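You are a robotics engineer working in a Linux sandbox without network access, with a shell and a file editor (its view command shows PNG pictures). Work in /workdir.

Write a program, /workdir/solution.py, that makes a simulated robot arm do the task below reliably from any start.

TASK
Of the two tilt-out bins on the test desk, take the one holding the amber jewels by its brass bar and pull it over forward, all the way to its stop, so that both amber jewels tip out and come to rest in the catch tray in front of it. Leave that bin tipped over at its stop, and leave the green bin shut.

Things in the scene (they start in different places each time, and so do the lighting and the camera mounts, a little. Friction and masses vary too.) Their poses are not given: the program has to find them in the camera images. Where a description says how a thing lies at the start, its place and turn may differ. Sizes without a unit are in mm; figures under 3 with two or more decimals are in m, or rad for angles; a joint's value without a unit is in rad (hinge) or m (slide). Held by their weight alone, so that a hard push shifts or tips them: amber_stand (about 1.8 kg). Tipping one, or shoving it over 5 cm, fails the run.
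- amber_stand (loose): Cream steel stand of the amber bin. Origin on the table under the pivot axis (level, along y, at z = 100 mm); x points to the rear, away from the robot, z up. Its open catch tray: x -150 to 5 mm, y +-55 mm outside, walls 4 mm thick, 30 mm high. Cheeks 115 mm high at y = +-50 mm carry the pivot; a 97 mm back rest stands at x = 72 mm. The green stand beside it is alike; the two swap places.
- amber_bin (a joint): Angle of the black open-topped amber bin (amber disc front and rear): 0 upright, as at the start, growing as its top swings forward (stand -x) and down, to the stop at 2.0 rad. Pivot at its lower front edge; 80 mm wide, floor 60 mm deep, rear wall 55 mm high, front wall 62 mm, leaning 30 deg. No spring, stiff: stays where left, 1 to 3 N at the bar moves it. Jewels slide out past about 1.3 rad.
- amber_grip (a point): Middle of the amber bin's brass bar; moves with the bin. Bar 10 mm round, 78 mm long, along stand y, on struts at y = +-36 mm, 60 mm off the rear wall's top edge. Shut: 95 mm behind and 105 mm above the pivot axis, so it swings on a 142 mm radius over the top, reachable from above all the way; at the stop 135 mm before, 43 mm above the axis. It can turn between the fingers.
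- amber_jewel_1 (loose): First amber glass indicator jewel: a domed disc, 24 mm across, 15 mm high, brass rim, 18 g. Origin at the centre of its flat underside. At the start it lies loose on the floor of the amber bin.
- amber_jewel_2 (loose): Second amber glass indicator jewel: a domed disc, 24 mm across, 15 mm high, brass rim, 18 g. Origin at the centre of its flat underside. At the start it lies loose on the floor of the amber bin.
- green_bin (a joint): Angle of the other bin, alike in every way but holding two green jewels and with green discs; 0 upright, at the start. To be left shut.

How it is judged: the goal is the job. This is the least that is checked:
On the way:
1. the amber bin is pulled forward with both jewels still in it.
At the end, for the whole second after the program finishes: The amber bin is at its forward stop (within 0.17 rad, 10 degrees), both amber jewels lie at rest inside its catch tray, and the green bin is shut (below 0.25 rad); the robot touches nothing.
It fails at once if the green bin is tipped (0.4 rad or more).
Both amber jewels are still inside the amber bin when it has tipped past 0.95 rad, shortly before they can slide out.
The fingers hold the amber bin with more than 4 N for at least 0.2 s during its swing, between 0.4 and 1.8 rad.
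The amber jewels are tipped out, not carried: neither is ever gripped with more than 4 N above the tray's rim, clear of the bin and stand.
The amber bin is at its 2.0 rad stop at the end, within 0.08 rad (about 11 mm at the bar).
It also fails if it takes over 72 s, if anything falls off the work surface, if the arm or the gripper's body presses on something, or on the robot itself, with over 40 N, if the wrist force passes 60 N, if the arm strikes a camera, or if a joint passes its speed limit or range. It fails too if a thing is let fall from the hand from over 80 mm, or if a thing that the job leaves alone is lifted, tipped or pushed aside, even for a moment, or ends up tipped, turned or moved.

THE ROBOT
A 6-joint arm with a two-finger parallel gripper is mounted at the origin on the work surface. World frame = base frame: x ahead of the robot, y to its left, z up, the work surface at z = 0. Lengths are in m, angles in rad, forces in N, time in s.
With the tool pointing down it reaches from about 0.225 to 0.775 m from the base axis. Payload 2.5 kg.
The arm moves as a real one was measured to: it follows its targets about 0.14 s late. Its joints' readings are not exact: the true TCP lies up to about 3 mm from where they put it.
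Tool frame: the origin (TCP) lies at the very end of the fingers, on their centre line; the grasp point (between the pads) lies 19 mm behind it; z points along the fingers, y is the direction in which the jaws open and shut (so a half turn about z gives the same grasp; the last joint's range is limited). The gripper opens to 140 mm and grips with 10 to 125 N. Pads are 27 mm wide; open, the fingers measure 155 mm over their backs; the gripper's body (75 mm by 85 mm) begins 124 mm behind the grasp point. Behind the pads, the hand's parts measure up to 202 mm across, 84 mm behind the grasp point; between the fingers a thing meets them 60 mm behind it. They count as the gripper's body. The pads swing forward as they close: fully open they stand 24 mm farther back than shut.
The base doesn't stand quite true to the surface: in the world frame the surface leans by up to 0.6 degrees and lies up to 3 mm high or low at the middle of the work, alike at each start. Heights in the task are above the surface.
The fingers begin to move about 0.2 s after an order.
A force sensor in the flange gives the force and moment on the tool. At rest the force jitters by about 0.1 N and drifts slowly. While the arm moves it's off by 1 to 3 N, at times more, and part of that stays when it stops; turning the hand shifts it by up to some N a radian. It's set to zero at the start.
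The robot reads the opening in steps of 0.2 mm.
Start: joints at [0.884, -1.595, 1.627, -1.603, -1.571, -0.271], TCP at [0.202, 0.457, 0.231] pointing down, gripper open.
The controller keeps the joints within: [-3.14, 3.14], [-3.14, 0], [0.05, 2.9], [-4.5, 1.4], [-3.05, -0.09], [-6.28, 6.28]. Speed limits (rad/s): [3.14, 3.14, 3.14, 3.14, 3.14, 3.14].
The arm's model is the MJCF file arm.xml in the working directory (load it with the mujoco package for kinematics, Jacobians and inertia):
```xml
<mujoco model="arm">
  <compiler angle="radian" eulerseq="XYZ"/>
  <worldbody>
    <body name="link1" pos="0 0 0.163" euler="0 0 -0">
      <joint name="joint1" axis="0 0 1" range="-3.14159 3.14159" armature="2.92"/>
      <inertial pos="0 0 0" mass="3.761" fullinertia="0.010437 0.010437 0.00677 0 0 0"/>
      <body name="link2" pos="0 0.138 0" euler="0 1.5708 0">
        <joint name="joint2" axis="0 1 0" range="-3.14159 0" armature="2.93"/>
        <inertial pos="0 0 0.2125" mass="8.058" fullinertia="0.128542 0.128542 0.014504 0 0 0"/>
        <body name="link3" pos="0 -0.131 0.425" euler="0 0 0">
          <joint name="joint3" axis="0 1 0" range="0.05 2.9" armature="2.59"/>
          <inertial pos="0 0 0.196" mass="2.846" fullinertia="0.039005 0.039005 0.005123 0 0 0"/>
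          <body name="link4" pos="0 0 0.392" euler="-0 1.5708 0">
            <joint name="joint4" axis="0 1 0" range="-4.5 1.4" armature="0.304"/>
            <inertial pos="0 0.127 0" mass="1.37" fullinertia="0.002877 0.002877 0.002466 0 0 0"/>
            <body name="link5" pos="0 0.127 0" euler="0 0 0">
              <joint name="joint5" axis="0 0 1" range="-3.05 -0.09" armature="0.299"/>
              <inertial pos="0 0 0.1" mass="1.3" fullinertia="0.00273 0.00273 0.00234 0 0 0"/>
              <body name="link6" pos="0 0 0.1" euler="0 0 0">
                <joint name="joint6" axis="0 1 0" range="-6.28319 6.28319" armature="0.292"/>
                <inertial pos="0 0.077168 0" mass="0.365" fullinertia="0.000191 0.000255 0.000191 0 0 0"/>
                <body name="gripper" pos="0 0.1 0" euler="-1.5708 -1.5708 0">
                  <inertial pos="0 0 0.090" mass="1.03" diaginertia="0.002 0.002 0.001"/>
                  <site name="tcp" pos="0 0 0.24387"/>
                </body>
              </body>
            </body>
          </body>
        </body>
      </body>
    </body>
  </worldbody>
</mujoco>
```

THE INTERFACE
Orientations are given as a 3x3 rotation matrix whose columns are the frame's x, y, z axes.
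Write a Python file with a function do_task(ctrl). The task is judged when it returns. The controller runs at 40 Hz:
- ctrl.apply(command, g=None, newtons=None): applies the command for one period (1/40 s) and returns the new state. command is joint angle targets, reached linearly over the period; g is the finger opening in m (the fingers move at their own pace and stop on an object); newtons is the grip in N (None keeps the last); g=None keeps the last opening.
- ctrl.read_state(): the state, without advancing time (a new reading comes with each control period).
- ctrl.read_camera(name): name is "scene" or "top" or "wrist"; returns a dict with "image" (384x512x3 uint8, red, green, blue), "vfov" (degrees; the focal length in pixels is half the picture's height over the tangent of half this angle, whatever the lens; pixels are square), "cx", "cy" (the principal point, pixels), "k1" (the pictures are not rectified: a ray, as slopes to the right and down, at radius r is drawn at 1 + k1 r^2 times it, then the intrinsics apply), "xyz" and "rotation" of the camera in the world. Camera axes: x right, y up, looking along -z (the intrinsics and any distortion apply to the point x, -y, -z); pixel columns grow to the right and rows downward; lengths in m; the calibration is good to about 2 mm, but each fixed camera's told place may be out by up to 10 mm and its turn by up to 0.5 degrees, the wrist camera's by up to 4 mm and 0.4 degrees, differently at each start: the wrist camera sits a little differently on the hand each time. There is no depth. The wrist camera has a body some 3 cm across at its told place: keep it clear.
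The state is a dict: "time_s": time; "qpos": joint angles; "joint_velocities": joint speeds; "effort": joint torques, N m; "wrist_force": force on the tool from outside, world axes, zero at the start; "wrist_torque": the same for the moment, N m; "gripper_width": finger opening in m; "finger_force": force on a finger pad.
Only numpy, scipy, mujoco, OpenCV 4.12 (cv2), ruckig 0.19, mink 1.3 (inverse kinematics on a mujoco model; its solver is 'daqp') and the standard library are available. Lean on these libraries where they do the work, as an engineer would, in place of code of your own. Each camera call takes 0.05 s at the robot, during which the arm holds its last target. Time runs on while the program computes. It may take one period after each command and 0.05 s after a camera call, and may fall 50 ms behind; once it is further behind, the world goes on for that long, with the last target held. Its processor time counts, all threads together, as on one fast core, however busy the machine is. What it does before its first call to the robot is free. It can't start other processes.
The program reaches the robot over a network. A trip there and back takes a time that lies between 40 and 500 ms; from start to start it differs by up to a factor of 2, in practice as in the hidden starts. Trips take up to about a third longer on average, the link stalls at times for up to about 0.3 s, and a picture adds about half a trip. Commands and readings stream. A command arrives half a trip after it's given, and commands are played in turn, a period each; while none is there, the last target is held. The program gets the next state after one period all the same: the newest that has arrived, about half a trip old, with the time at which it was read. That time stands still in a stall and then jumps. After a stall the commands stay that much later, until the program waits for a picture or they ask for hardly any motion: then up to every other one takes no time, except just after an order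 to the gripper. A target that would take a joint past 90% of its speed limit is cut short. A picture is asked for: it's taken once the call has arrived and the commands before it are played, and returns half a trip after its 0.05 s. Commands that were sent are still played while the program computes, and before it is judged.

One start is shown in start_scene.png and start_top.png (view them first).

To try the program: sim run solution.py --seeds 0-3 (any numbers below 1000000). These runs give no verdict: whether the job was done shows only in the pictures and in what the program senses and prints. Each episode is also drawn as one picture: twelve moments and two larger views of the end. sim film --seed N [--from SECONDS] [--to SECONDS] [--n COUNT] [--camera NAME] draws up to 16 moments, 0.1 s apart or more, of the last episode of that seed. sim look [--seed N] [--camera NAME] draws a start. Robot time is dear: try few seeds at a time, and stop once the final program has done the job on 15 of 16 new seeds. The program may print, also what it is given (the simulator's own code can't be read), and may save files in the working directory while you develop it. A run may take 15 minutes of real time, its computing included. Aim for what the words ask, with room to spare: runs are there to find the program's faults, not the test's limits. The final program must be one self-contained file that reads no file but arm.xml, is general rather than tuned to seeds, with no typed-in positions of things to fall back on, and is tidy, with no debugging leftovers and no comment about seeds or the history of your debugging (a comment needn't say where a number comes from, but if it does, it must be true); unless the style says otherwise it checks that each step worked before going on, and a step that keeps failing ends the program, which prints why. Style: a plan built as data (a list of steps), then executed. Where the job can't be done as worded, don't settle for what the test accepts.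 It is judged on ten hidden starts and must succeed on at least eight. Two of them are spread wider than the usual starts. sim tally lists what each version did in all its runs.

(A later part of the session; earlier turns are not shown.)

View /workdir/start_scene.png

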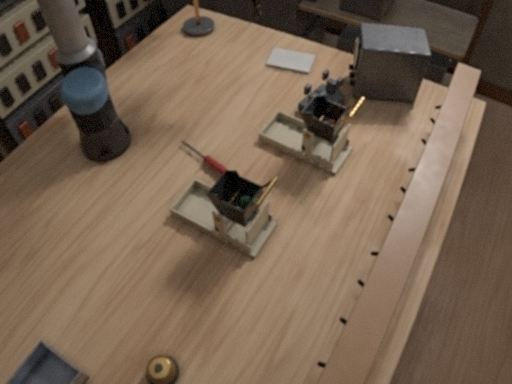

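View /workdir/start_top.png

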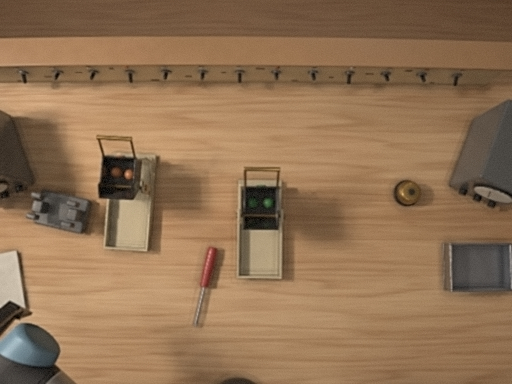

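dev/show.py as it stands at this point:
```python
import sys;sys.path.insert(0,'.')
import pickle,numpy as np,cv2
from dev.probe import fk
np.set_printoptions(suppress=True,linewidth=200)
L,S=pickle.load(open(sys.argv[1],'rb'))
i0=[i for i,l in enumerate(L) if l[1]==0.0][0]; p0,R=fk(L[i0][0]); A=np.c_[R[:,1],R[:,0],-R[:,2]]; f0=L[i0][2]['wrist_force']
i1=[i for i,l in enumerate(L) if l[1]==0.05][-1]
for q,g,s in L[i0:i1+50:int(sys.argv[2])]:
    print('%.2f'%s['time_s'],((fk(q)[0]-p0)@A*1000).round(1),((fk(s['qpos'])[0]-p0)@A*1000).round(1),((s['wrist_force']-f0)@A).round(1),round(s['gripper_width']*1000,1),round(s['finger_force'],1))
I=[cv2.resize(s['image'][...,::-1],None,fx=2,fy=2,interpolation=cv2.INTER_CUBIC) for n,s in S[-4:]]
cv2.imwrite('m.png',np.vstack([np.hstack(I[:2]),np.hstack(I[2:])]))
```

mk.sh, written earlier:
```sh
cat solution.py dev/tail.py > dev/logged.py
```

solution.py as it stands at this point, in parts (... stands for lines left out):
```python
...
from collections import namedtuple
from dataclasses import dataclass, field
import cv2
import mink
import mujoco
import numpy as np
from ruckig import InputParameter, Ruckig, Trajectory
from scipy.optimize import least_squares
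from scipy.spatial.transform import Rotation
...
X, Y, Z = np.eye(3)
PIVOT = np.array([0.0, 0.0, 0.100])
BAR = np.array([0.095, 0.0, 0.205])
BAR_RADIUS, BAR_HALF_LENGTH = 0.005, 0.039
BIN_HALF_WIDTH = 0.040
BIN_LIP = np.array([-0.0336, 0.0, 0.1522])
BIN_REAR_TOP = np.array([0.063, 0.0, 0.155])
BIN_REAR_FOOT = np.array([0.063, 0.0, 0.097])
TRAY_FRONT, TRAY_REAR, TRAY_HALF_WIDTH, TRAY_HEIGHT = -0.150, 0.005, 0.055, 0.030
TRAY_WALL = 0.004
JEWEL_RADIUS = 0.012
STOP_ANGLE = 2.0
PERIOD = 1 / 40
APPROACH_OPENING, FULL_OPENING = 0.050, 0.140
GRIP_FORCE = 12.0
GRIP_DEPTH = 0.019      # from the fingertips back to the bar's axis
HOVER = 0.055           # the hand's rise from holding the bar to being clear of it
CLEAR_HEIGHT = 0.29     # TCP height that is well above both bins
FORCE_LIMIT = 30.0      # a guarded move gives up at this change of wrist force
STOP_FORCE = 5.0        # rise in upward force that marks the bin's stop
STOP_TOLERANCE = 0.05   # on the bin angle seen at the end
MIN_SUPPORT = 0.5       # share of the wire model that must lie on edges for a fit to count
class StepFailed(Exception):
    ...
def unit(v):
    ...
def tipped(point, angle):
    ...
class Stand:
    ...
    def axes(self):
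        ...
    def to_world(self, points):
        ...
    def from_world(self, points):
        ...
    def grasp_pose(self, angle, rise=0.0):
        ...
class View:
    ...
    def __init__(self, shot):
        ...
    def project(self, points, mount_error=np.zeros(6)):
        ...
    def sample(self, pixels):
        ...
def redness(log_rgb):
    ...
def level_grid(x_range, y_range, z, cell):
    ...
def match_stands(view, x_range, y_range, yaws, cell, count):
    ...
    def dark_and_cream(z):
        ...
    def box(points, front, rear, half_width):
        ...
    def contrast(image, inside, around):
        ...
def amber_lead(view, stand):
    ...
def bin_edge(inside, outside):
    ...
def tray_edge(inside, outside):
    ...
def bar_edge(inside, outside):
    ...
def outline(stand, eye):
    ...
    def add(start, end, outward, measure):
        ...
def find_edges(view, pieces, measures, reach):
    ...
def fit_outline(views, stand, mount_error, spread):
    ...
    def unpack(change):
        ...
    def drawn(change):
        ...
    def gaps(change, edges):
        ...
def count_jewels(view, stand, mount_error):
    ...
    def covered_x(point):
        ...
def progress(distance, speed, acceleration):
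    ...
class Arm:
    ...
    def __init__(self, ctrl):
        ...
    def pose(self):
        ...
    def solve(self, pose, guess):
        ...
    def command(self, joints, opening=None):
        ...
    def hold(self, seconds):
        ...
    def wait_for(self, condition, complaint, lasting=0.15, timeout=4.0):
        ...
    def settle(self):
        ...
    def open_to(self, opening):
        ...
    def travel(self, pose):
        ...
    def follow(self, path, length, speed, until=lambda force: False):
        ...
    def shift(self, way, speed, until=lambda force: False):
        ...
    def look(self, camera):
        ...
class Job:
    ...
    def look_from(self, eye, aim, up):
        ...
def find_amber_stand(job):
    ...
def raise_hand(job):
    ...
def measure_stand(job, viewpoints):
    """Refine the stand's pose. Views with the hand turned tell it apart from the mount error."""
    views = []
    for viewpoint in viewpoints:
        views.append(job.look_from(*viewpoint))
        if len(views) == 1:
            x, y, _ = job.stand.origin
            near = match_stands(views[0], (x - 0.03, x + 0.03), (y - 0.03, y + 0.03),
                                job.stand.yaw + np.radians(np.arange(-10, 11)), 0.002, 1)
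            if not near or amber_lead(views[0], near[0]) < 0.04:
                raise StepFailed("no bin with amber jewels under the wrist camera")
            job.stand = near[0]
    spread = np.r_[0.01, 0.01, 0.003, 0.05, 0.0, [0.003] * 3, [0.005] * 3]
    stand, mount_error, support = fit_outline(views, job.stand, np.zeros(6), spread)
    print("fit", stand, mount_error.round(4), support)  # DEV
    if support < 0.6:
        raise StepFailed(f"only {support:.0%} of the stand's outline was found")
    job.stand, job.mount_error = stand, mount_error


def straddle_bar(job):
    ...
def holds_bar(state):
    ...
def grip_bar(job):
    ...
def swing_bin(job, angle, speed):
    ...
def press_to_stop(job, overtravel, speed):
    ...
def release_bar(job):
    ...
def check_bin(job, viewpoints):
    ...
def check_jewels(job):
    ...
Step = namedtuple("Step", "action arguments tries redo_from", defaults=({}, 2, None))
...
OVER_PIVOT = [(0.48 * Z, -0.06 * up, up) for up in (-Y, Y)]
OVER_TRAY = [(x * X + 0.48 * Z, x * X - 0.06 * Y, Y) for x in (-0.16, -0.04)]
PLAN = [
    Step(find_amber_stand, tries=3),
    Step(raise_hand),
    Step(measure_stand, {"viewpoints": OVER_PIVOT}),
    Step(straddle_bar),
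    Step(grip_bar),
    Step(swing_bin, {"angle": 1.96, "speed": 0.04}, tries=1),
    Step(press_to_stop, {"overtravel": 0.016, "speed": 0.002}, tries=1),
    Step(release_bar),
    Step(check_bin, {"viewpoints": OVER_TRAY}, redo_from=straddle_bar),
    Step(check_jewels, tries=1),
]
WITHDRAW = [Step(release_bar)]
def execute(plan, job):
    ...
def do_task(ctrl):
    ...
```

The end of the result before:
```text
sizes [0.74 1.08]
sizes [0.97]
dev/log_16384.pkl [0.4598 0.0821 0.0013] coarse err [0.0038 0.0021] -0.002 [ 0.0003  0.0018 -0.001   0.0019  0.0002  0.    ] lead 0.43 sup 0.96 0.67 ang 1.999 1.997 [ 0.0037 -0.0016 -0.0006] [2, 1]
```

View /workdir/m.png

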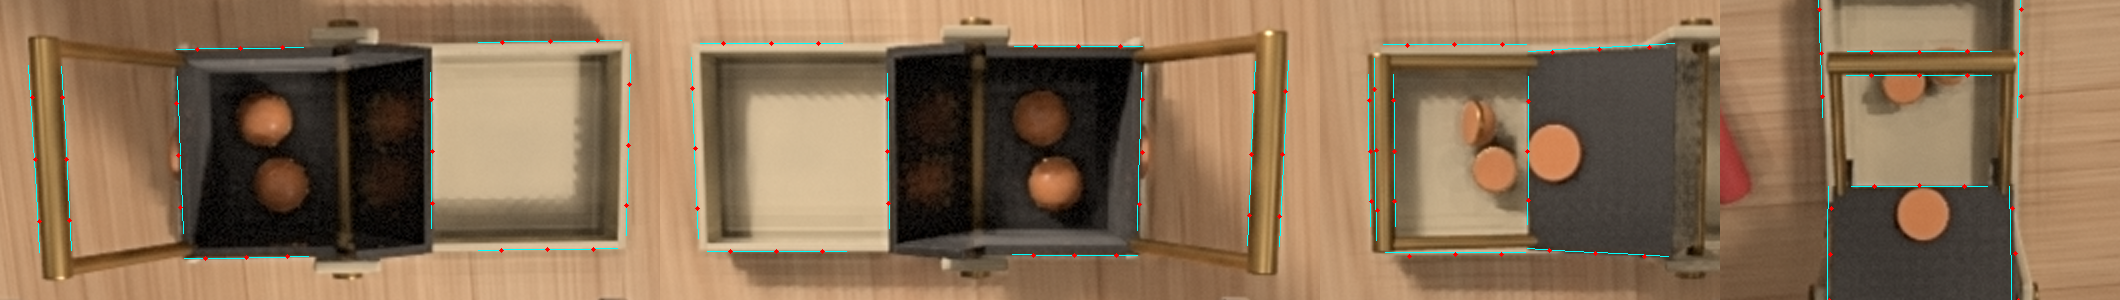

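```bash
cd /workdir; sed -i 's/if support < 0.6:/if support < MIN_SUPPORT:/' solution.py; sh dev/mk.sh; for s in 8 23 1; do sim run dev/logged.py --seeds $s; done | tee dev/out.txt; F=$(grep -o 'dev/log_.*pkl' dev/out.txt); for f in $F; do python dev/show.py $f 14; echo; done; python dev/t2.py $F
```

View /workdir/m.png

```text
seed 8: ran (45.99 s, 0.55 s of it while the program computed)
  peaks (forces smoothed over 0.04 s; joint_speed as a share of its limit): {'wrist_N': 16.8, 'joint_speed': 0.57}
  printed:
    fit Stand(origin=array([5.58908518e-01, 2.82082060e-01, 1.28813245e-04]), yaw=np.float64(0.18703956498781216), angle=np.float64(0.0)) [0.0027 0.0026 0.     0.0003 0.0036 0.0001] 1.0
    end [ 1.6 -1.   0.4] 0.0034498104704175636 0.875
    sizes [2.29]
    sizes [0.7 0.8]
    Done: the amber bin is seen at 2.01 rad, both jewels in its tray.
    dev/log_81450.pkl
seed 8 drawn, picture: /workdir/pics/film_3_8.png
1 run
seed 23: ran (41.82 s, 0.53 s of it while the program computed)
  peaks (forces smoothed over 0.04 s; joint_speed as a share of its limit): {'wrist_N': 13.89, 'joint_speed': 0.57}
  printed:
    fit Stand(origin=array([0.47764884, 0.17001198, 0.00161699]), yaw=np.float64(-0.21703164606325634), angle=np.float64(0.0)) [ 0.0008  0.0022 -0.0012  0.0039  0.0027  0.0003] 1.0
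    end [ 1.3 -0.1  0.1] 0.0004527083069295057 0.625
    sizes [1.13 1.23]
    sizes []
    Done: the amber bin is seen at 2.01 rad, both jewels in its tray.
    dev/log_84187.pkl
seed 23 drawn, picture: /workdir/pics/film_4_23.png
1 run
seed 1: ran (63.94 s, 0.65 s of it while the program computed)
  peaks (forces smoothed over 0.04 s; joint_speed as a share of its limit): {'wrist_N': 15.13, 'joint_speed': 0.57}
  printed:
    fit Stand(origin=array([ 0.57866716, -0.23419039, -0.00130941]), yaw=np.float64(0.2914690222251227), angle=np.float64(0.0)) [ 0.0009  0.0026  0.0023  0.001  -0.006  -0.0003] 0.7777777777777778
    end [-0.1 -1.5  0.3] 0.00080673779284407 0.4583333333333333
    check_bin failed (try 1 of 2): only 46% of the tipped bin's outline was found
    end [-0.1 -1.6  0.4] -0.0018765047752079544 0.5833333333333334
    sizes [1.02 0.96]
    sizes [0.75 0.5 ]
    Done: the amber bin is seen at 1.99 rad, both jewels in its tray.
    dev/log_42022.pkl
seed 1 drawn, picture: /workdir/pics/film_5_1.png
1 run
18.35 [0. 0. 0.] [-0.3 -0.  -0. ] [0. 0. 0.] 9.7 4.0
18.71 [0. 0. 0.] [-0.3  0.   0. ] [-0.2 -0.1 -0. ] 9.2 11.9
19.05 [-0.6  0.   0.5] [-0.3  0.  -0. ] [-0.3 -0.1 -0. ] 9.2 11.9
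19.35 [-9.5  0.   7.9] [-0.3  0.   0. ] [-0.3 -0.2 -0. ] 9.2 11.9
19.69 [-21.    0.   15.7] [-1.   0.   0.6] [ 3.4  1.4 -2.8] 9.2 11.7
20.11 [-33.3   0.   22.5] [-11.8   0.1   9.6] [ 5.4  0.8 -1.9] 9.2 11.7
20.42 [-46.2   0.   27.9] [-22.    0.1  16.6] [ 5.2  1.  -1.7] 9.2 11.7
20.78 [-59.5   0.   32.1] [-34.7   0.1  23.7] [6.2 1.  0.3] 9.2 11.7
21.12 [-73.2   0.   34.9] [-44.4  -0.   28. ] [6.1 0.1 1.3] 9.2 11.7
21.48 [-87.1   0.   36.4] [-57.4   0.1  32.3] [6.5 1.  2.5] 9.2 11.9
21.84 [-101.1    0.    36.5] [-71.8   0.3  35.3] [5.4 3.1 1.8] 9.2 11.9
22.18 [-115.1    0.    35.2] [-85.5   0.4  36.8] [5.4 2.  1.6] 9.2 12.0
22.52 [-128.8    0.    32.5] [-99.2   0.4  36.9] [5.6 3.7 0.4] 9.2 11.9
22.90 [-142.2    0.    28.5] [-114.2    0.4   35.6] [4.8 2.6 1.2] 9.2 12.0
23.19 [-155.1    0.    23.2] [-125.6    0.4   33.5] [5.  3.1 1.1] 9.2 12.1
23.51 [-167.5    0.    16.6] [-137.9    0.3   30.1] [ 5.2  2.3 -0.1] 9.2 12.1
23.93 [-179.1    0.     8.9] [-153.4    0.4   24.1] [4.6 1.9 0.4] 9.2 12.3
24.24 [-190.    0.    0.] [-164.7    0.3   18.3] [ 4.1  3.2 -0.2] 9.2 12.4
24.66 [-199.9    0.    -9.9] [-178.7    0.3    9.3] [ 4.7  2.  -0.5] 9.2 12.5
25.01 [-208.7    0.   -20.7] [-189.5    0.3    0.4] [4.7 2.6 1.2] 9.2 12.7
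25.32 [-216.5    0.   -32.3] [-198.6    0.3   -8.5] [4.1 3.  1.1] 9.2 12.8
25.67 [-223.1    0.   -44.6] [-207.5    0.4  -18.9] [2.4 2.8 2.1] 9.2 13.0
26.01 [-227.8    0.   -55.8] [-215.4    0.4  -30.2] [0.7 2.1 3.1] 9.2 13.2
26.39 [-228.2    0.   -56.9] [-222.9    0.3  -43.7] [0.2 1.4 3.3] 9.2 13.4
26.74 [-228.2    0.   -56.9] [-227.7    0.2  -55. ] [-1.   2.3  1.5] 9.2 13.5
27.10 [-228.2    0.   -56.9] [-228.4    0.2  -56.9] [-1.2  1.6  2.3] 9.2 13.5
27.45 [-228.2    0.   -56.9] [-228.4    0.2  -56.9] [-1.2  1.9  1.9] 9.2 13.5
27.77 [-228.2    0.   -57.3] [-228.4    0.2  -56.9] [-1.   2.   2.3] 9.2 13.5
28.15 [-228.3    0.   -58. ] [-228.5    0.3  -57. ] [-1.4  1.9  1.7] 9.2 13.4
28.48 [-228.3    0.   -58.7] [-228.5    0.2  -57.6] [-1.   0.9  2. ] 9.2 13.5
28.83 [-228.4    0.   -59.4] [-228.6    0.2  -58.3] [-1.5  1.2  2.3] 9.2 13.5
29.19 [-228.5    0.   -60.1] [-228.6    0.2  -59. ] [-1.3  1.   2.2] 9.2 13.5
29.54 [-228.5    0.   -60.8] [-228.7    0.2  -59.7] [-1.3  0.8  1.9] 9.2 13.5
29.91 [-228.6    0.   -61.5] [-228.8    0.1  -60.5] [-1.4  0.3  2.2] 9.2 13.5
30.23 [-228.6    0.   -62.2] [-228.8    0.1  -61.1] [-1.5  0.2  2.4] 9.2 13.5
30.57 [-228.7    0.   -62.9] [-228.9    0.1  -61.8] [-0.8  0.5  2. ] 9.2 13.5
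30.95 [-228.8    0.   -63.6] [-228.9    0.1  -62.5] [-0.6  0.7  1.9] 9.2 13.5
31.21 [-228.8    0.   -64.3] [-229.     0.2  -63. ] [-1.   0.6  1.6] 9.2 13.5
31.64 [-228.9    0.   -65. ] [-229.1    0.2  -63.9] [-0.8  0.9  1.8] 9.2 13.5
31.91 [-228.9    0.   -65.7] [-229.1    0.1  -64.5] [-0.9 -0.   1.4] 9.2 13.4
32.33 [-229.     0.   -66.4] [-229.2    0.1  -65.3] [-1.2  0.6  1.9] 9.2 13.5
32.71 [-229.1    0.   -67.1] [-229.2    0.1  -66. ] [-1.7  0.3  1.9] 9.2 13.4
33.05 [-229.1    0.   -67.8] [-229.3    0.1  -66.6] [-1.4  0.2  1.4] 9.2 13.4
33.38 [-229.2    0.   -68.5] [-229.4    0.1  -67.3] [-1.8  0.6  1.8] 9.2 13.5
33.71 [-229.2    0.1  -67.7] [-229.3    0.1  -67.7] [-3.3 -0.3  7.7] 9.2 14.0
34.11 [-229.2    0.1  -67.7] [-229.     0.2  -68. ] [-3.6 -0.7 14.8] 9.2 14.5
34.46 [-229.2    0.1  -67.7] [-229.2    0.1  -67.7] [ 2.2 -0.5 -0.5] 39.9 0.0
34.80 [-229.2    0.1  -67.7] [-229.2    0.1  -67.7] [ 2.1 -0.2 -0.8] 50.1 0.0

16.57 [0. 0. 0.] [-0.3  0.   0. ] [0. 0. 0.] 9.2 11.8
16.91 [0. 0. 0.] [-0.3  0.  -0. ] [ 0.1  0.  -0. ] 9.2 11.8
17.30 [-0.2  0.   0.2] [-0.2  0.   0. ] [-0.2 -0.1 -0.1] 9.2 11.8
17.63 [-7.9  0.   6.6] [-0.4 -0.   0.1] [ 3.5  0.7 -3.8] 9.2 11.6
17.86 [-19.3   0.   14.7] [-3.1  0.   2.5] [ 3.   1.7 -4.6] 9.2 11.6
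18.28 [-31.5   0.   21.6] [-12.7   0.1  10.3] [ 5.7  2.4 -4.3] 9.2 11.7
18.68 [-44.3   0.   27.2] [-25.    0.1  18.6] [ 6.6  1.8 -1. ] 9.2 11.8
19.00 [-57.6   0.   31.6] [-36.3   0.1  24.7] [7.2 2.8 1.2] 9.2 11.8
19.39 [-71.3   0.   34.6] [-50.8   0.3  30.5] [8.3 4.3 2.1] 9.2 12.0
19.73 [-85.2   0.   36.3] [-64.1   0.4  34. ] [6.2 4.4 2.7] 9.2 12.0
20.03 [-99.1   0.   36.5] [-76.1   0.5  35.9] [5.4 5.6 1.2] 9.2 12.0
20.43 [-113.1    0.    35.4] [-92.1   0.6  37. ] [5.7 5.8 3.4] 9.2 12.0
20.74 [-126.9    0.    33. ] [-104.5    0.5   36.7] [4.9 6.1 1.4] 9.2 12.1
21.12 [-140.3    0.    29.1] [-119.7    0.5   34.7] [4.9 4.7 0.5] 9.2 12.0
21.50 [-153.3    0.    24. ] [-134.3    0.5   31.2] [4.9 4.9 1.2] 9.2 12.1
21.82 [-165.8    0.    17.6] [-146.6    0.4   27. ] [ 5.4  4.5 -0.9] 9.2 12.1
22.15 [-177.5    0.    10.1] [-158.5    0.4   21.6] [3.1 4.  0.5] 9.2 12.2
22.52 [-188.5    0.     1.4] [-171.6    0.4   14.2] [4.  4.4 0.6] 9.2 12.3
22.88 [-198.5    0.    -8.4] [-183.2    0.4    5.8] [ 4.7  4.1 -0.4] 9.2 12.4
23.24 [-207.5    0.   -19.1] [-193.9    0.4   -3.7] [4.3 3.5 0.1] 9.2 12.5
23.58 [-215.5    0.   -30.6] [-203.2    0.3  -13.7] [ 3.5  4.3 -0. ] 9.2 12.6
23.94 [-222.2    0.   -42.8] [-211.8    0.4  -25.1] [3.9 3.3 0.6] 9.2 12.8
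24.30 [-227.4    0.   -54.8] [-219.3    0.4  -37.4] [2.4 4.1 0.5] 9.2 13.0
24.64 [-228.2    0.   -56.9] [-225.4    0.4  -49.7] [1.8 3.4 0.9] 9.2 13.1
24.96 [-228.2    0.   -56.9] [-228.1    0.3  -56.4] [1.3 3.6 1. ] 9.2 13.2
25.32 [-228.2    0.   -56.9] [-228.2    0.4  -56.8] [1.3 3.6 1.3] 9.2 13.2
25.70 [-228.2    0.   -56.9] [-228.2    0.3  -56.8] [1.2 3.7 1.4] 9.2 13.2
25.99 [-228.2    0.   -57.5] [-228.2    0.4  -56.8] [1.3 3.5 1.4] 9.2 13.2
26.40 [-228.3    0.   -58.2] [-228.4    0.4  -57.4] [-0.1  3.1  1.5] 9.2 13.3
26.73 [-228.4    0.   -58.9] [-228.6    0.3  -58.1] [-1.5  2.8  1.8] 9.2 13.3
27.08 [-228.4    0.   -59.6] [-228.7    0.3  -58.8] [-2.4  3.2  1.6] 9.2 13.3
27.44 [-228.5    0.   -60.3] [-228.8    0.2  -59.6] [-2.   2.3  1.5] 9.2 13.4
27.78 [-228.5    0.   -61. ] [-228.9    0.2  -60.3] [-2.6  2.3  1.6] 9.2 13.4
28.13 [-228.6    0.   -61.7] [-228.9    0.2  -61. ] [-2.4  1.7  1. ] 9.2 13.3
28.49 [-228.7    0.   -62.4] [-229.     0.2  -61.7] [-1.6  1.7  1.3] 9.2 13.3
28.84 [-228.7    0.   -63.1] [-229.     0.2  -62.4] [-2.3  1.5  1.4] 9.2 13.3
29.18 [-228.8    0.   -63.8] [-229.1    0.2  -63.1] [-1.7  2.2  1.3] 9.2 13.3
29.55 [-228.8    0.   -64.5] [-229.2    0.2  -63.8] [-2.1  1.9  1.7] 9.2 13.3
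29.87 [-228.9    0.   -65.2] [-229.2    0.2  -64.4] [-1.7  1.7  1.4] 9.2 13.3
30.24 [-229.     0.   -65.9] [-229.3    0.2  -65.2] [-2.1  1.7  1.5] 9.2 13.3
30.59 [-229.     0.   -66.6] [-229.3    0.2  -65.9] [-2.1  2.1  1.8] 9.2 13.3
30.93 [-229.3    0.2  -66.3] [-229.3    0.2  -66.3] [-3.1  1.4  7.7] 9.2 13.7
31.25 [-229.3    0.2  -66.3] [-229.2    0.3  -66.3] [0.6 1.5 3. ] 9.2 13.3
31.60 [-229.3    0.2  -66.3] [-229.3    0.2  -66.3] [ 2.5  1.1 -1.1] 50.1 0.0
31.99 [-229.3    0.2  -66.2] [-229.3    0.2  -66.3] [ 2.4  1.2 -1.2] 50.1 0.0

16.77 [0. 0. 0.] [0.3 0.  0.2] [0. 0. 0.] 9.2 11.9
17.12 [0. 0. 0.] [0.3 0.  0.1] [ 0.2  0.  -0.1] 9.2 11.9
17.43 [-0.6 -0.   0.5] [ 0.3 -0.   0.2] [ 0.1  0.1 -0.1] 9.2 11.9
17.77 [-9.5  0.   7.9] [ 0.3 -0.   0.2] [ 0.2 -0.  -0.1] 9.2 11.8
18.15 [-21.    0.   15.7] [-6.1  0.   5.6] [ 1.8 -0.4 -0.9] 9.2 11.8
18.51 [-33.3   0.   22.5] [-17.5   0.1  14. ] [ 0.9  1.  -0.7] 9.2 11.8
18.83 [-46.2   0.   27.9] [-28.6   0.1  20.6] [1.6 0.7 0.7] 9.2 11.7
19.21 [-59.5   0.   32.1] [-41.9   0.1  26.9] [1.7 0.4 1.4] 9.2 11.7
19.52 [-73.2   0.   34.9] [-53.8   0.1  31.3] [1.9 0.2 2.7] 9.2 11.9
19.89 [-87.2   0.   36.4] [-68.1   0.3  34.6] [1.9 2.8 3.1] 9.2 12.0
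20.26 [-101.1    0.    36.5] [-82.3   0.3  36.4] [1.8 2.5 1.2] 9.2 11.9
20.60 [-115.1    0.    35.2] [-95.8   0.3  36.8] [-0.4  2.   1.5] 9.2 12.0
20.96 [-128.8    0.    32.5] [-110.1    0.3   35.9] [0.5 2.7 0.5] 9.2 12.0
21.28 [-142.2    0.    28.5] [-123.     0.3   33.9] [0.6 3.  0.2] 9.2 12.1
21.64 [-155.1    0.    23.2] [-136.9    0.3   30.3] [-0.   2.6  1.4] 9.2 12.2
22.00 [-167.5    0.    16.6] [-150.3    0.3   25.4] [-0.9  2.6  1.4] 9.2 12.4
22.34 [-179.1    0.     8.9] [-162.7    0.2   19.4] [-1.4  3.2  2.7] 9.2 12.6
22.68 [-190.    0.    0.] [-174.4    0.2   12.4] [-2.   2.5  3.7] 9.2 12.8
23.07 [-199.9    0.    -9.9] [-186.7    0.1    3.1] [-3.4  3.8  4.5] 9.2 13.0
23.39 [-208.7    0.   -20.7] [-196.4    0.    -5.7] [-4.8  2.5  4.3] 9.2 13.2
23.75 [-216.5    0.   -32.3] [-205.9   -0.1  -16.5] [-5.6  1.7  4.2] 9.2 13.4
24.06 [-223.1    0.   -44.6] [-213.3   -0.1  -26.5] [-6.1  1.3  2.7] 9.2 13.4
24.47 [-227.8    0.   -55.8] [-221.5   -0.1  -40.7] [-5.7  0.5  2.8] 9.2 13.5
24.80 [-228.2   -0.   -56.9] [-226.9   -0.1  -52.5] [-5.7  1.   2. ] 9.2 13.6
25.12 [-228.2   -0.   -56.9] [-228.5   -0.1  -56.7] [-5.   0.5  2.2] 9.2 13.6
25.50 [-228.2   -0.   -56.9] [-228.5   -0.1  -56.8] [-5.2  0.7  2.3] 9.2 13.6
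25.85 [-228.2   -0.   -57.1] [-228.5   -0.1  -56.8] [-4.8  0.9  2.3] 9.2 13.6
26.22 [-228.3   -0.   -57.7] [-228.6   -0.1  -56.9] [-5.1  1.   2.4] 9.2 13.6
26.54 [-228.3   -0.   -58.4] [-228.6   -0.1  -57.5] [-5.2  0.5  1.8] 9.2 13.6
26.80 [-228.4   -0.   -59.1] [-228.6   -0.1  -57.9] [-5.6  0.2  2.6] 9.2 13.6
27.27 [-228.4   -0.   -59.8] [-228.7   -0.1  -58.8] [-5.5  0.3  1.8] 9.2 13.6
27.60 [-228.5   -0.   -60.5] [-228.8   -0.1  -59.6] [-5.7  0.4  1.8] 9.2 13.6
27.96 [-228.6   -0.   -61.2] [-228.8   -0.1  -60.3] [-5.5  1.   2.2] 9.2 13.6
28.32 [-228.6   -0.   -61.9] [-228.9   -0.1  -61. ] [-5.   0.3  1.9] 9.2 13.5
28.60 [-228.7   -0.   -62.6] [-229.    -0.1  -61.6] [-5.3 -0.1  2. ] 9.2 13.5
29.00 [-228.7   -0.   -63.3] [-229.    -0.1  -62.4] [-5.   0.6  1.7] 9.2 13.5
29.36 [-228.8   -0.   -64. ] [-229.1   -0.1  -63.1] [-5.3  0.6  1.6] 9.2 13.5
29.66 [-228.9   -0.   -64.7] [-229.1   -0.1  -63.7] [-5.   0.6  1.9] 9.2 13.5
30.03 [-228.9   -0.   -65.4] [-229.2   -0.1  -64.4] [-5.7  0.5  1.8] 9.2 13.5
30.42 [-229.    -0.   -66.1] [-229.3   -0.1  -65.2] [-5.3  1.1  1.7] 9.2 13.5
30.76 [-229.    -0.   -66.8] [-229.3   -0.1  -65.9] [-5.2  1.2  1.5] 9.2 13.5
31.07 [-229.1   -0.   -67.5] [-229.4   -0.1  -66.5] [-5.2  0.8  1.6] 9.2 13.5
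31.43 [-229.2   -0.   -68.2] [-229.4   -0.1  -67.2] [-5.7  0.3  2.2] 9.2 13.5
31.81 [-229.2   -0.   -68.9] [-229.5   -0.1  -67.9] [-6.4  0.7  1.6] 9.2 13.5
32.14 [-229.3   -0.   -69.6] [-229.5   -0.2  -68.6] [-6.5  1.6  4.1] 9.2 13.7
32.48 [-229.5   -0.3  -68.7] [-229.5   -0.3  -68.8] [-6.7  2.7 10.3] 9.2 14.2
32.84 [-229.5   -0.3  -68.7] [-229.5   -0.4  -68.6] [-4.2  0.4  1.8] 9.2 13.6
33.20 [-229.5   -0.3  -68.7] [-229.5   -0.3  -68.7] [-2.6  0.1 -0.4] 50.1 0.0
33.52 [-229.5   -0.3  -68.5] [-229.5   -0.2  -68.7] [-2.6  0.2 -0.6] 50.1 0.0
33.89 [-229.5   -0.3  -58.7] [-229.5   -0.2  -68.7] [-2.7  0.1 -0.6] 50.1 0.0
34.26 [-229.5   -0.2  -30.8] [-229.5   -0.2  -62.2] [-2.6 -0.3 -0.8] 50.1 0.0
34.58 [-229.5   -0.3   14.6] [-229.5   -0.2  -40.8] [-2.5 -0.5 -0.5] 50.1 0.0
34.96 [-229.5   -0.3   62. ] [-229.4   -0.3    0.7] [-2.6 -0.4 -1. ] 50.1 0.0
35.31 [-229.5   -0.3   92.4] [-229.4   -0.4   49.9] [-1.3 -0.5 -1.3] 50.1 0.0
35.66 [-229.5   -0.3  104.8] [-229.4   -0.3   84.1] [-2.  -0.  -1.2] 50.1 0.0
35.97 [-229.5   -0.3  105.3] [-229.4   -0.3  101.1] [-2.2  0.4 -0.5] 50.1 0.0
36.35 [-229.5   -0.3  105.3] [-229.4   -0.3  105.2] [-2.5  0.2 -1.4] 50.1 0.0
36.71 [-229.5   -0.3  105.3] [-229.4   -0.2  105.3] [-2.4  0.1 -1.4] 50.1 0.0
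37.03 [-229.5   -0.3  105.3] [-229.5   -0.2  105.3] [-2.3  0.  -1.4] 57.8 0.0
37.41 [-229.5   -0.3  105.3] [-229.5   -0.3  105.3] [-2.2  0.2 -1.4] 139.9 0.0
37.71 [-232.6   -4.9  101.6] [-229.5   -0.3  105.3] [-2.6  0.2 -1.6] 139.9 0.0
38.11 [-261.3  -41.9   70.4] [-230.7   -2.2  103.9] [-2.1  0.9 -1. ] 139.9 0.0
38.46 [-266.6  -47.7   65.1] [-254.4  -33.8   77.5] [-1.8  1.4 -1.2] 139.9 0.0
38.81 [-266.6  -47.7   65.1] [-266.5  -47.5   65.2] [-1.5 -0.  -0.6] 139.9 0.0
38.92 [-266.6  -47.7   65.1] [-266.6  -47.7   65.1] [-1.8  0.2 -0.9] 139.9 0.0
40.01 [-244.3  -50.3   66.3] [-266.6  -47.7   65.1] [-1.8  0.2 -0.8] 139.9 0.0
40.33 [-166.2  -50.    66.1] [-262.1  -48.4   65.4] [-3.   0.  -1.1] 139.9 0.0
40.70 [-146.6  -47.7   65.1] [-198.3  -51.8   67. ] [-2.9 -1.1 -2.5] 139.9 0.0
41.07 [-146.6  -47.7   65.1] [-148.5  -47.9   65.1] [-1.2  0.3 -0.9] 139.9 0.0
41.98 [-146.6  -47.7   65.1] [-146.6  -47.7   65.1] [-2.5 -0.2 -0.6] 139.9 0.0
42.33 [-154.7  -44.5   58.9] [-146.6  -47.7   65.1] [-2.4 -0.  -0.9] 139.9 0.0
42.69 [-189.   -27.5   30.8] [-150.6  -46.2   62.1] [-1.5 -0.8 -1.3] 90.5 0.0
43.01 [-222.8   -5.4   -0.2] [-174.   -35.7   43.5] [-1.6 -1.4 -1.2] 50.1 0.0
43.38 [-230.     0.    -7.3] [-213.5  -11.9    8.6] [-2.5  0.1 -0.2] 50.1 0.0
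43.74 [-230.     0.    -7.3] [-229.4   -0.5   -6.6] [-2.4 -0.2 -1.2] 50.1 0.0
44.09 [-230.     0.    -7.3] [-230.    -0.    -7.3] [-1.6 -0.7 -0.3] 50.1 0.0
44.39 [-230.     0.    -7.3] [-230.    -0.    -7.3] [-1.5 -0.9 -0.4] 50.1 0.0
44.79 [-230.     0.   -11.7] [-230.     0.    -7.3] [-1.6 -0.9 -0.6] 50.1 0.0
45.14 [-230.    0.  -28.] [-230.    -0.   -10.1] [-2.1 -0.2 -0. ] 50.1 0.0
45.48 [-230.     0.   -45.3] [-230.    -0.   -24.1] [-1.9  0.  -0.1] 50.1 0.0
45.84 [-230.     0.   -60.2] [-230.     0.   -42.1] [-2.7 -0.4 -0.3] 50.1 0.0
46.18 [-230.     0.   -62.3] [-230.   -0.  -57.] [-2.3 -0.7 -1.3] 50.1 0.0
46.54 [-230.     0.   -62.3] [-230.     0.   -62.2] [-2.  -0.2 -0.6] 50.1 0.0
46.87 [-230.     0.   -62.3] [-230.     0.   -62.3] [-1.9 -0.5 -0.5] 50.1 0.0
47.25 [-230.     0.   -62.3] [-230.    -0.   -62.3] [-2.  -0.2 -0.6] 50.1 0.0
47.59 [-230.     0.   -62.3] [-230.     0.   -62.3] [-2.1 -0.5 -0.5] 20.1 0.0
47.94 [-230.     0.   -62.3] [-230.     0.   -62.3] [-2.  -0.5 -0.4] 20.1 0.0
48.27 [-230.     0.   -62.3] [-230.    -0.   -62.3] [-2.1 -0.6 -0.4] 18.1 0.0
48.62 [-230.     0.   -62.3] [-230.    -0.   -62.3] [-2.1 -0.4 -0.6] 13.4 0.0
48.98 [-230.     0.   -62.3] [-229.7    0.   -62.3] [ 0.6 -0.5 -0. ] 9.2 11.8
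49.34 [-230.     0.   -62.3] [-229.7    0.   -62.3] [ 0.6 -0.6 -0.4] 9.2 11.8
49.69 [-230.    -0.   -62.3] [-229.7    0.   -62.3] [ 0.7 -0.6 -0.3] 9.2 11.8
50.02 [-228.6    0.   -58. ] [-229.7    0.   -62.3] [ 0.6 -0.6 -0.3] 9.2 11.8
50.38 [-228.2   -0.   -57. ] [-228.9    0.2  -59.7] [ 0.5 -0.6 -3.2] 9.2 11.6
50.74 [-228.2   -0.   -57. ] [-228.1    0.1  -57.2] [-0.3 -1.4 -3.5] 9.2 11.6
51.10 [-228.2   -0.   -57. ] [-228.1    0.2  -57.2] [-0.1 -1.2 -3.5] 9.2 11.6
51.44 [-228.2   -0.   -57.2] [-228.1    0.2  -57.2] [-0.2 -1.1 -3.5] 9.2 11.6
51.79 [-228.3   -0.   -57.9] [-228.1    0.1  -57.2] [-0.7 -0.  -0.6] 9.2 11.8
52.11 [-228.3   -0.   -58.6] [-228.2    0.1  -57.8] [-2.  -0.1 -0.6] 9.2 11.9
52.48 [-228.4   -0.   -59.3] [-228.5    0.1  -58.5] [-3.4  0.7 -0.1] 9.2 11.9
52.80 [-228.5   -0.   -60. ] [-228.6    0.1  -59.1] [-4.3  1.1  0.7] 9.2 12.0
53.17 [-228.5   -0.   -60.7] [-228.8    0.1  -59.9] [-5.1  1.3  1.1] 9.2 12.0
53.53 [-228.8    0.1  -60.1] [-228.9    0.   -60.5] [-5.6  1.4  1.3] 9.2 12.1
53.89 [-228.8    0.1  -60.1] [-228.8    0.   -60.1] [-2.7 -0.2 -0.4] 29.5 0.0
54.25 [-228.8    0.1  -60.1] [-228.8    0.   -60.1] [-2.8 -0.2 -0.6] 50.1 0.0

sizes [2.29]
sizes [0.7 0.8]
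dev/log_81450.pkl [0.5589 0.2821 0.0002] coarse err [-0.0011  0.0061] 0.012 [ 0.0028  0.0026 -0.      0.0003  0.0038  0.0001] lead 0.44 sup 1.00 0.88 ang 2.013 2.013 [ 0.0016 -0.001   0.0004] [2, 2]
sizes [1.12 1.22]
sizes []
dev/log_84187.pkl [0.4777 0.17   0.0016] coarse err [0.0017 0.006 ] -0.008 [ 0.0008  0.0022 -0.0012  0.0038  0.0028  0.0003] lead 0.42 sup 1.00 0.62 ang 2.011 2.010 [ 0.0013 -0.      0.0001] [2, 0]
sizes [1.09 1.05]
sizes [0.7  0.44]
dev/log_42022.pkl [ 0.5787 -0.2342 -0.0013] coarse err [ 0.0107 -0.0182] 0.012 [ 0.001   0.0025  0.0022  0.001  -0.0059 -0.0003] lead 0.39 sup 0.78 0.46 ang 2.005 2.004 [-0.     -0.0015  0.0003] [2, 2]
```

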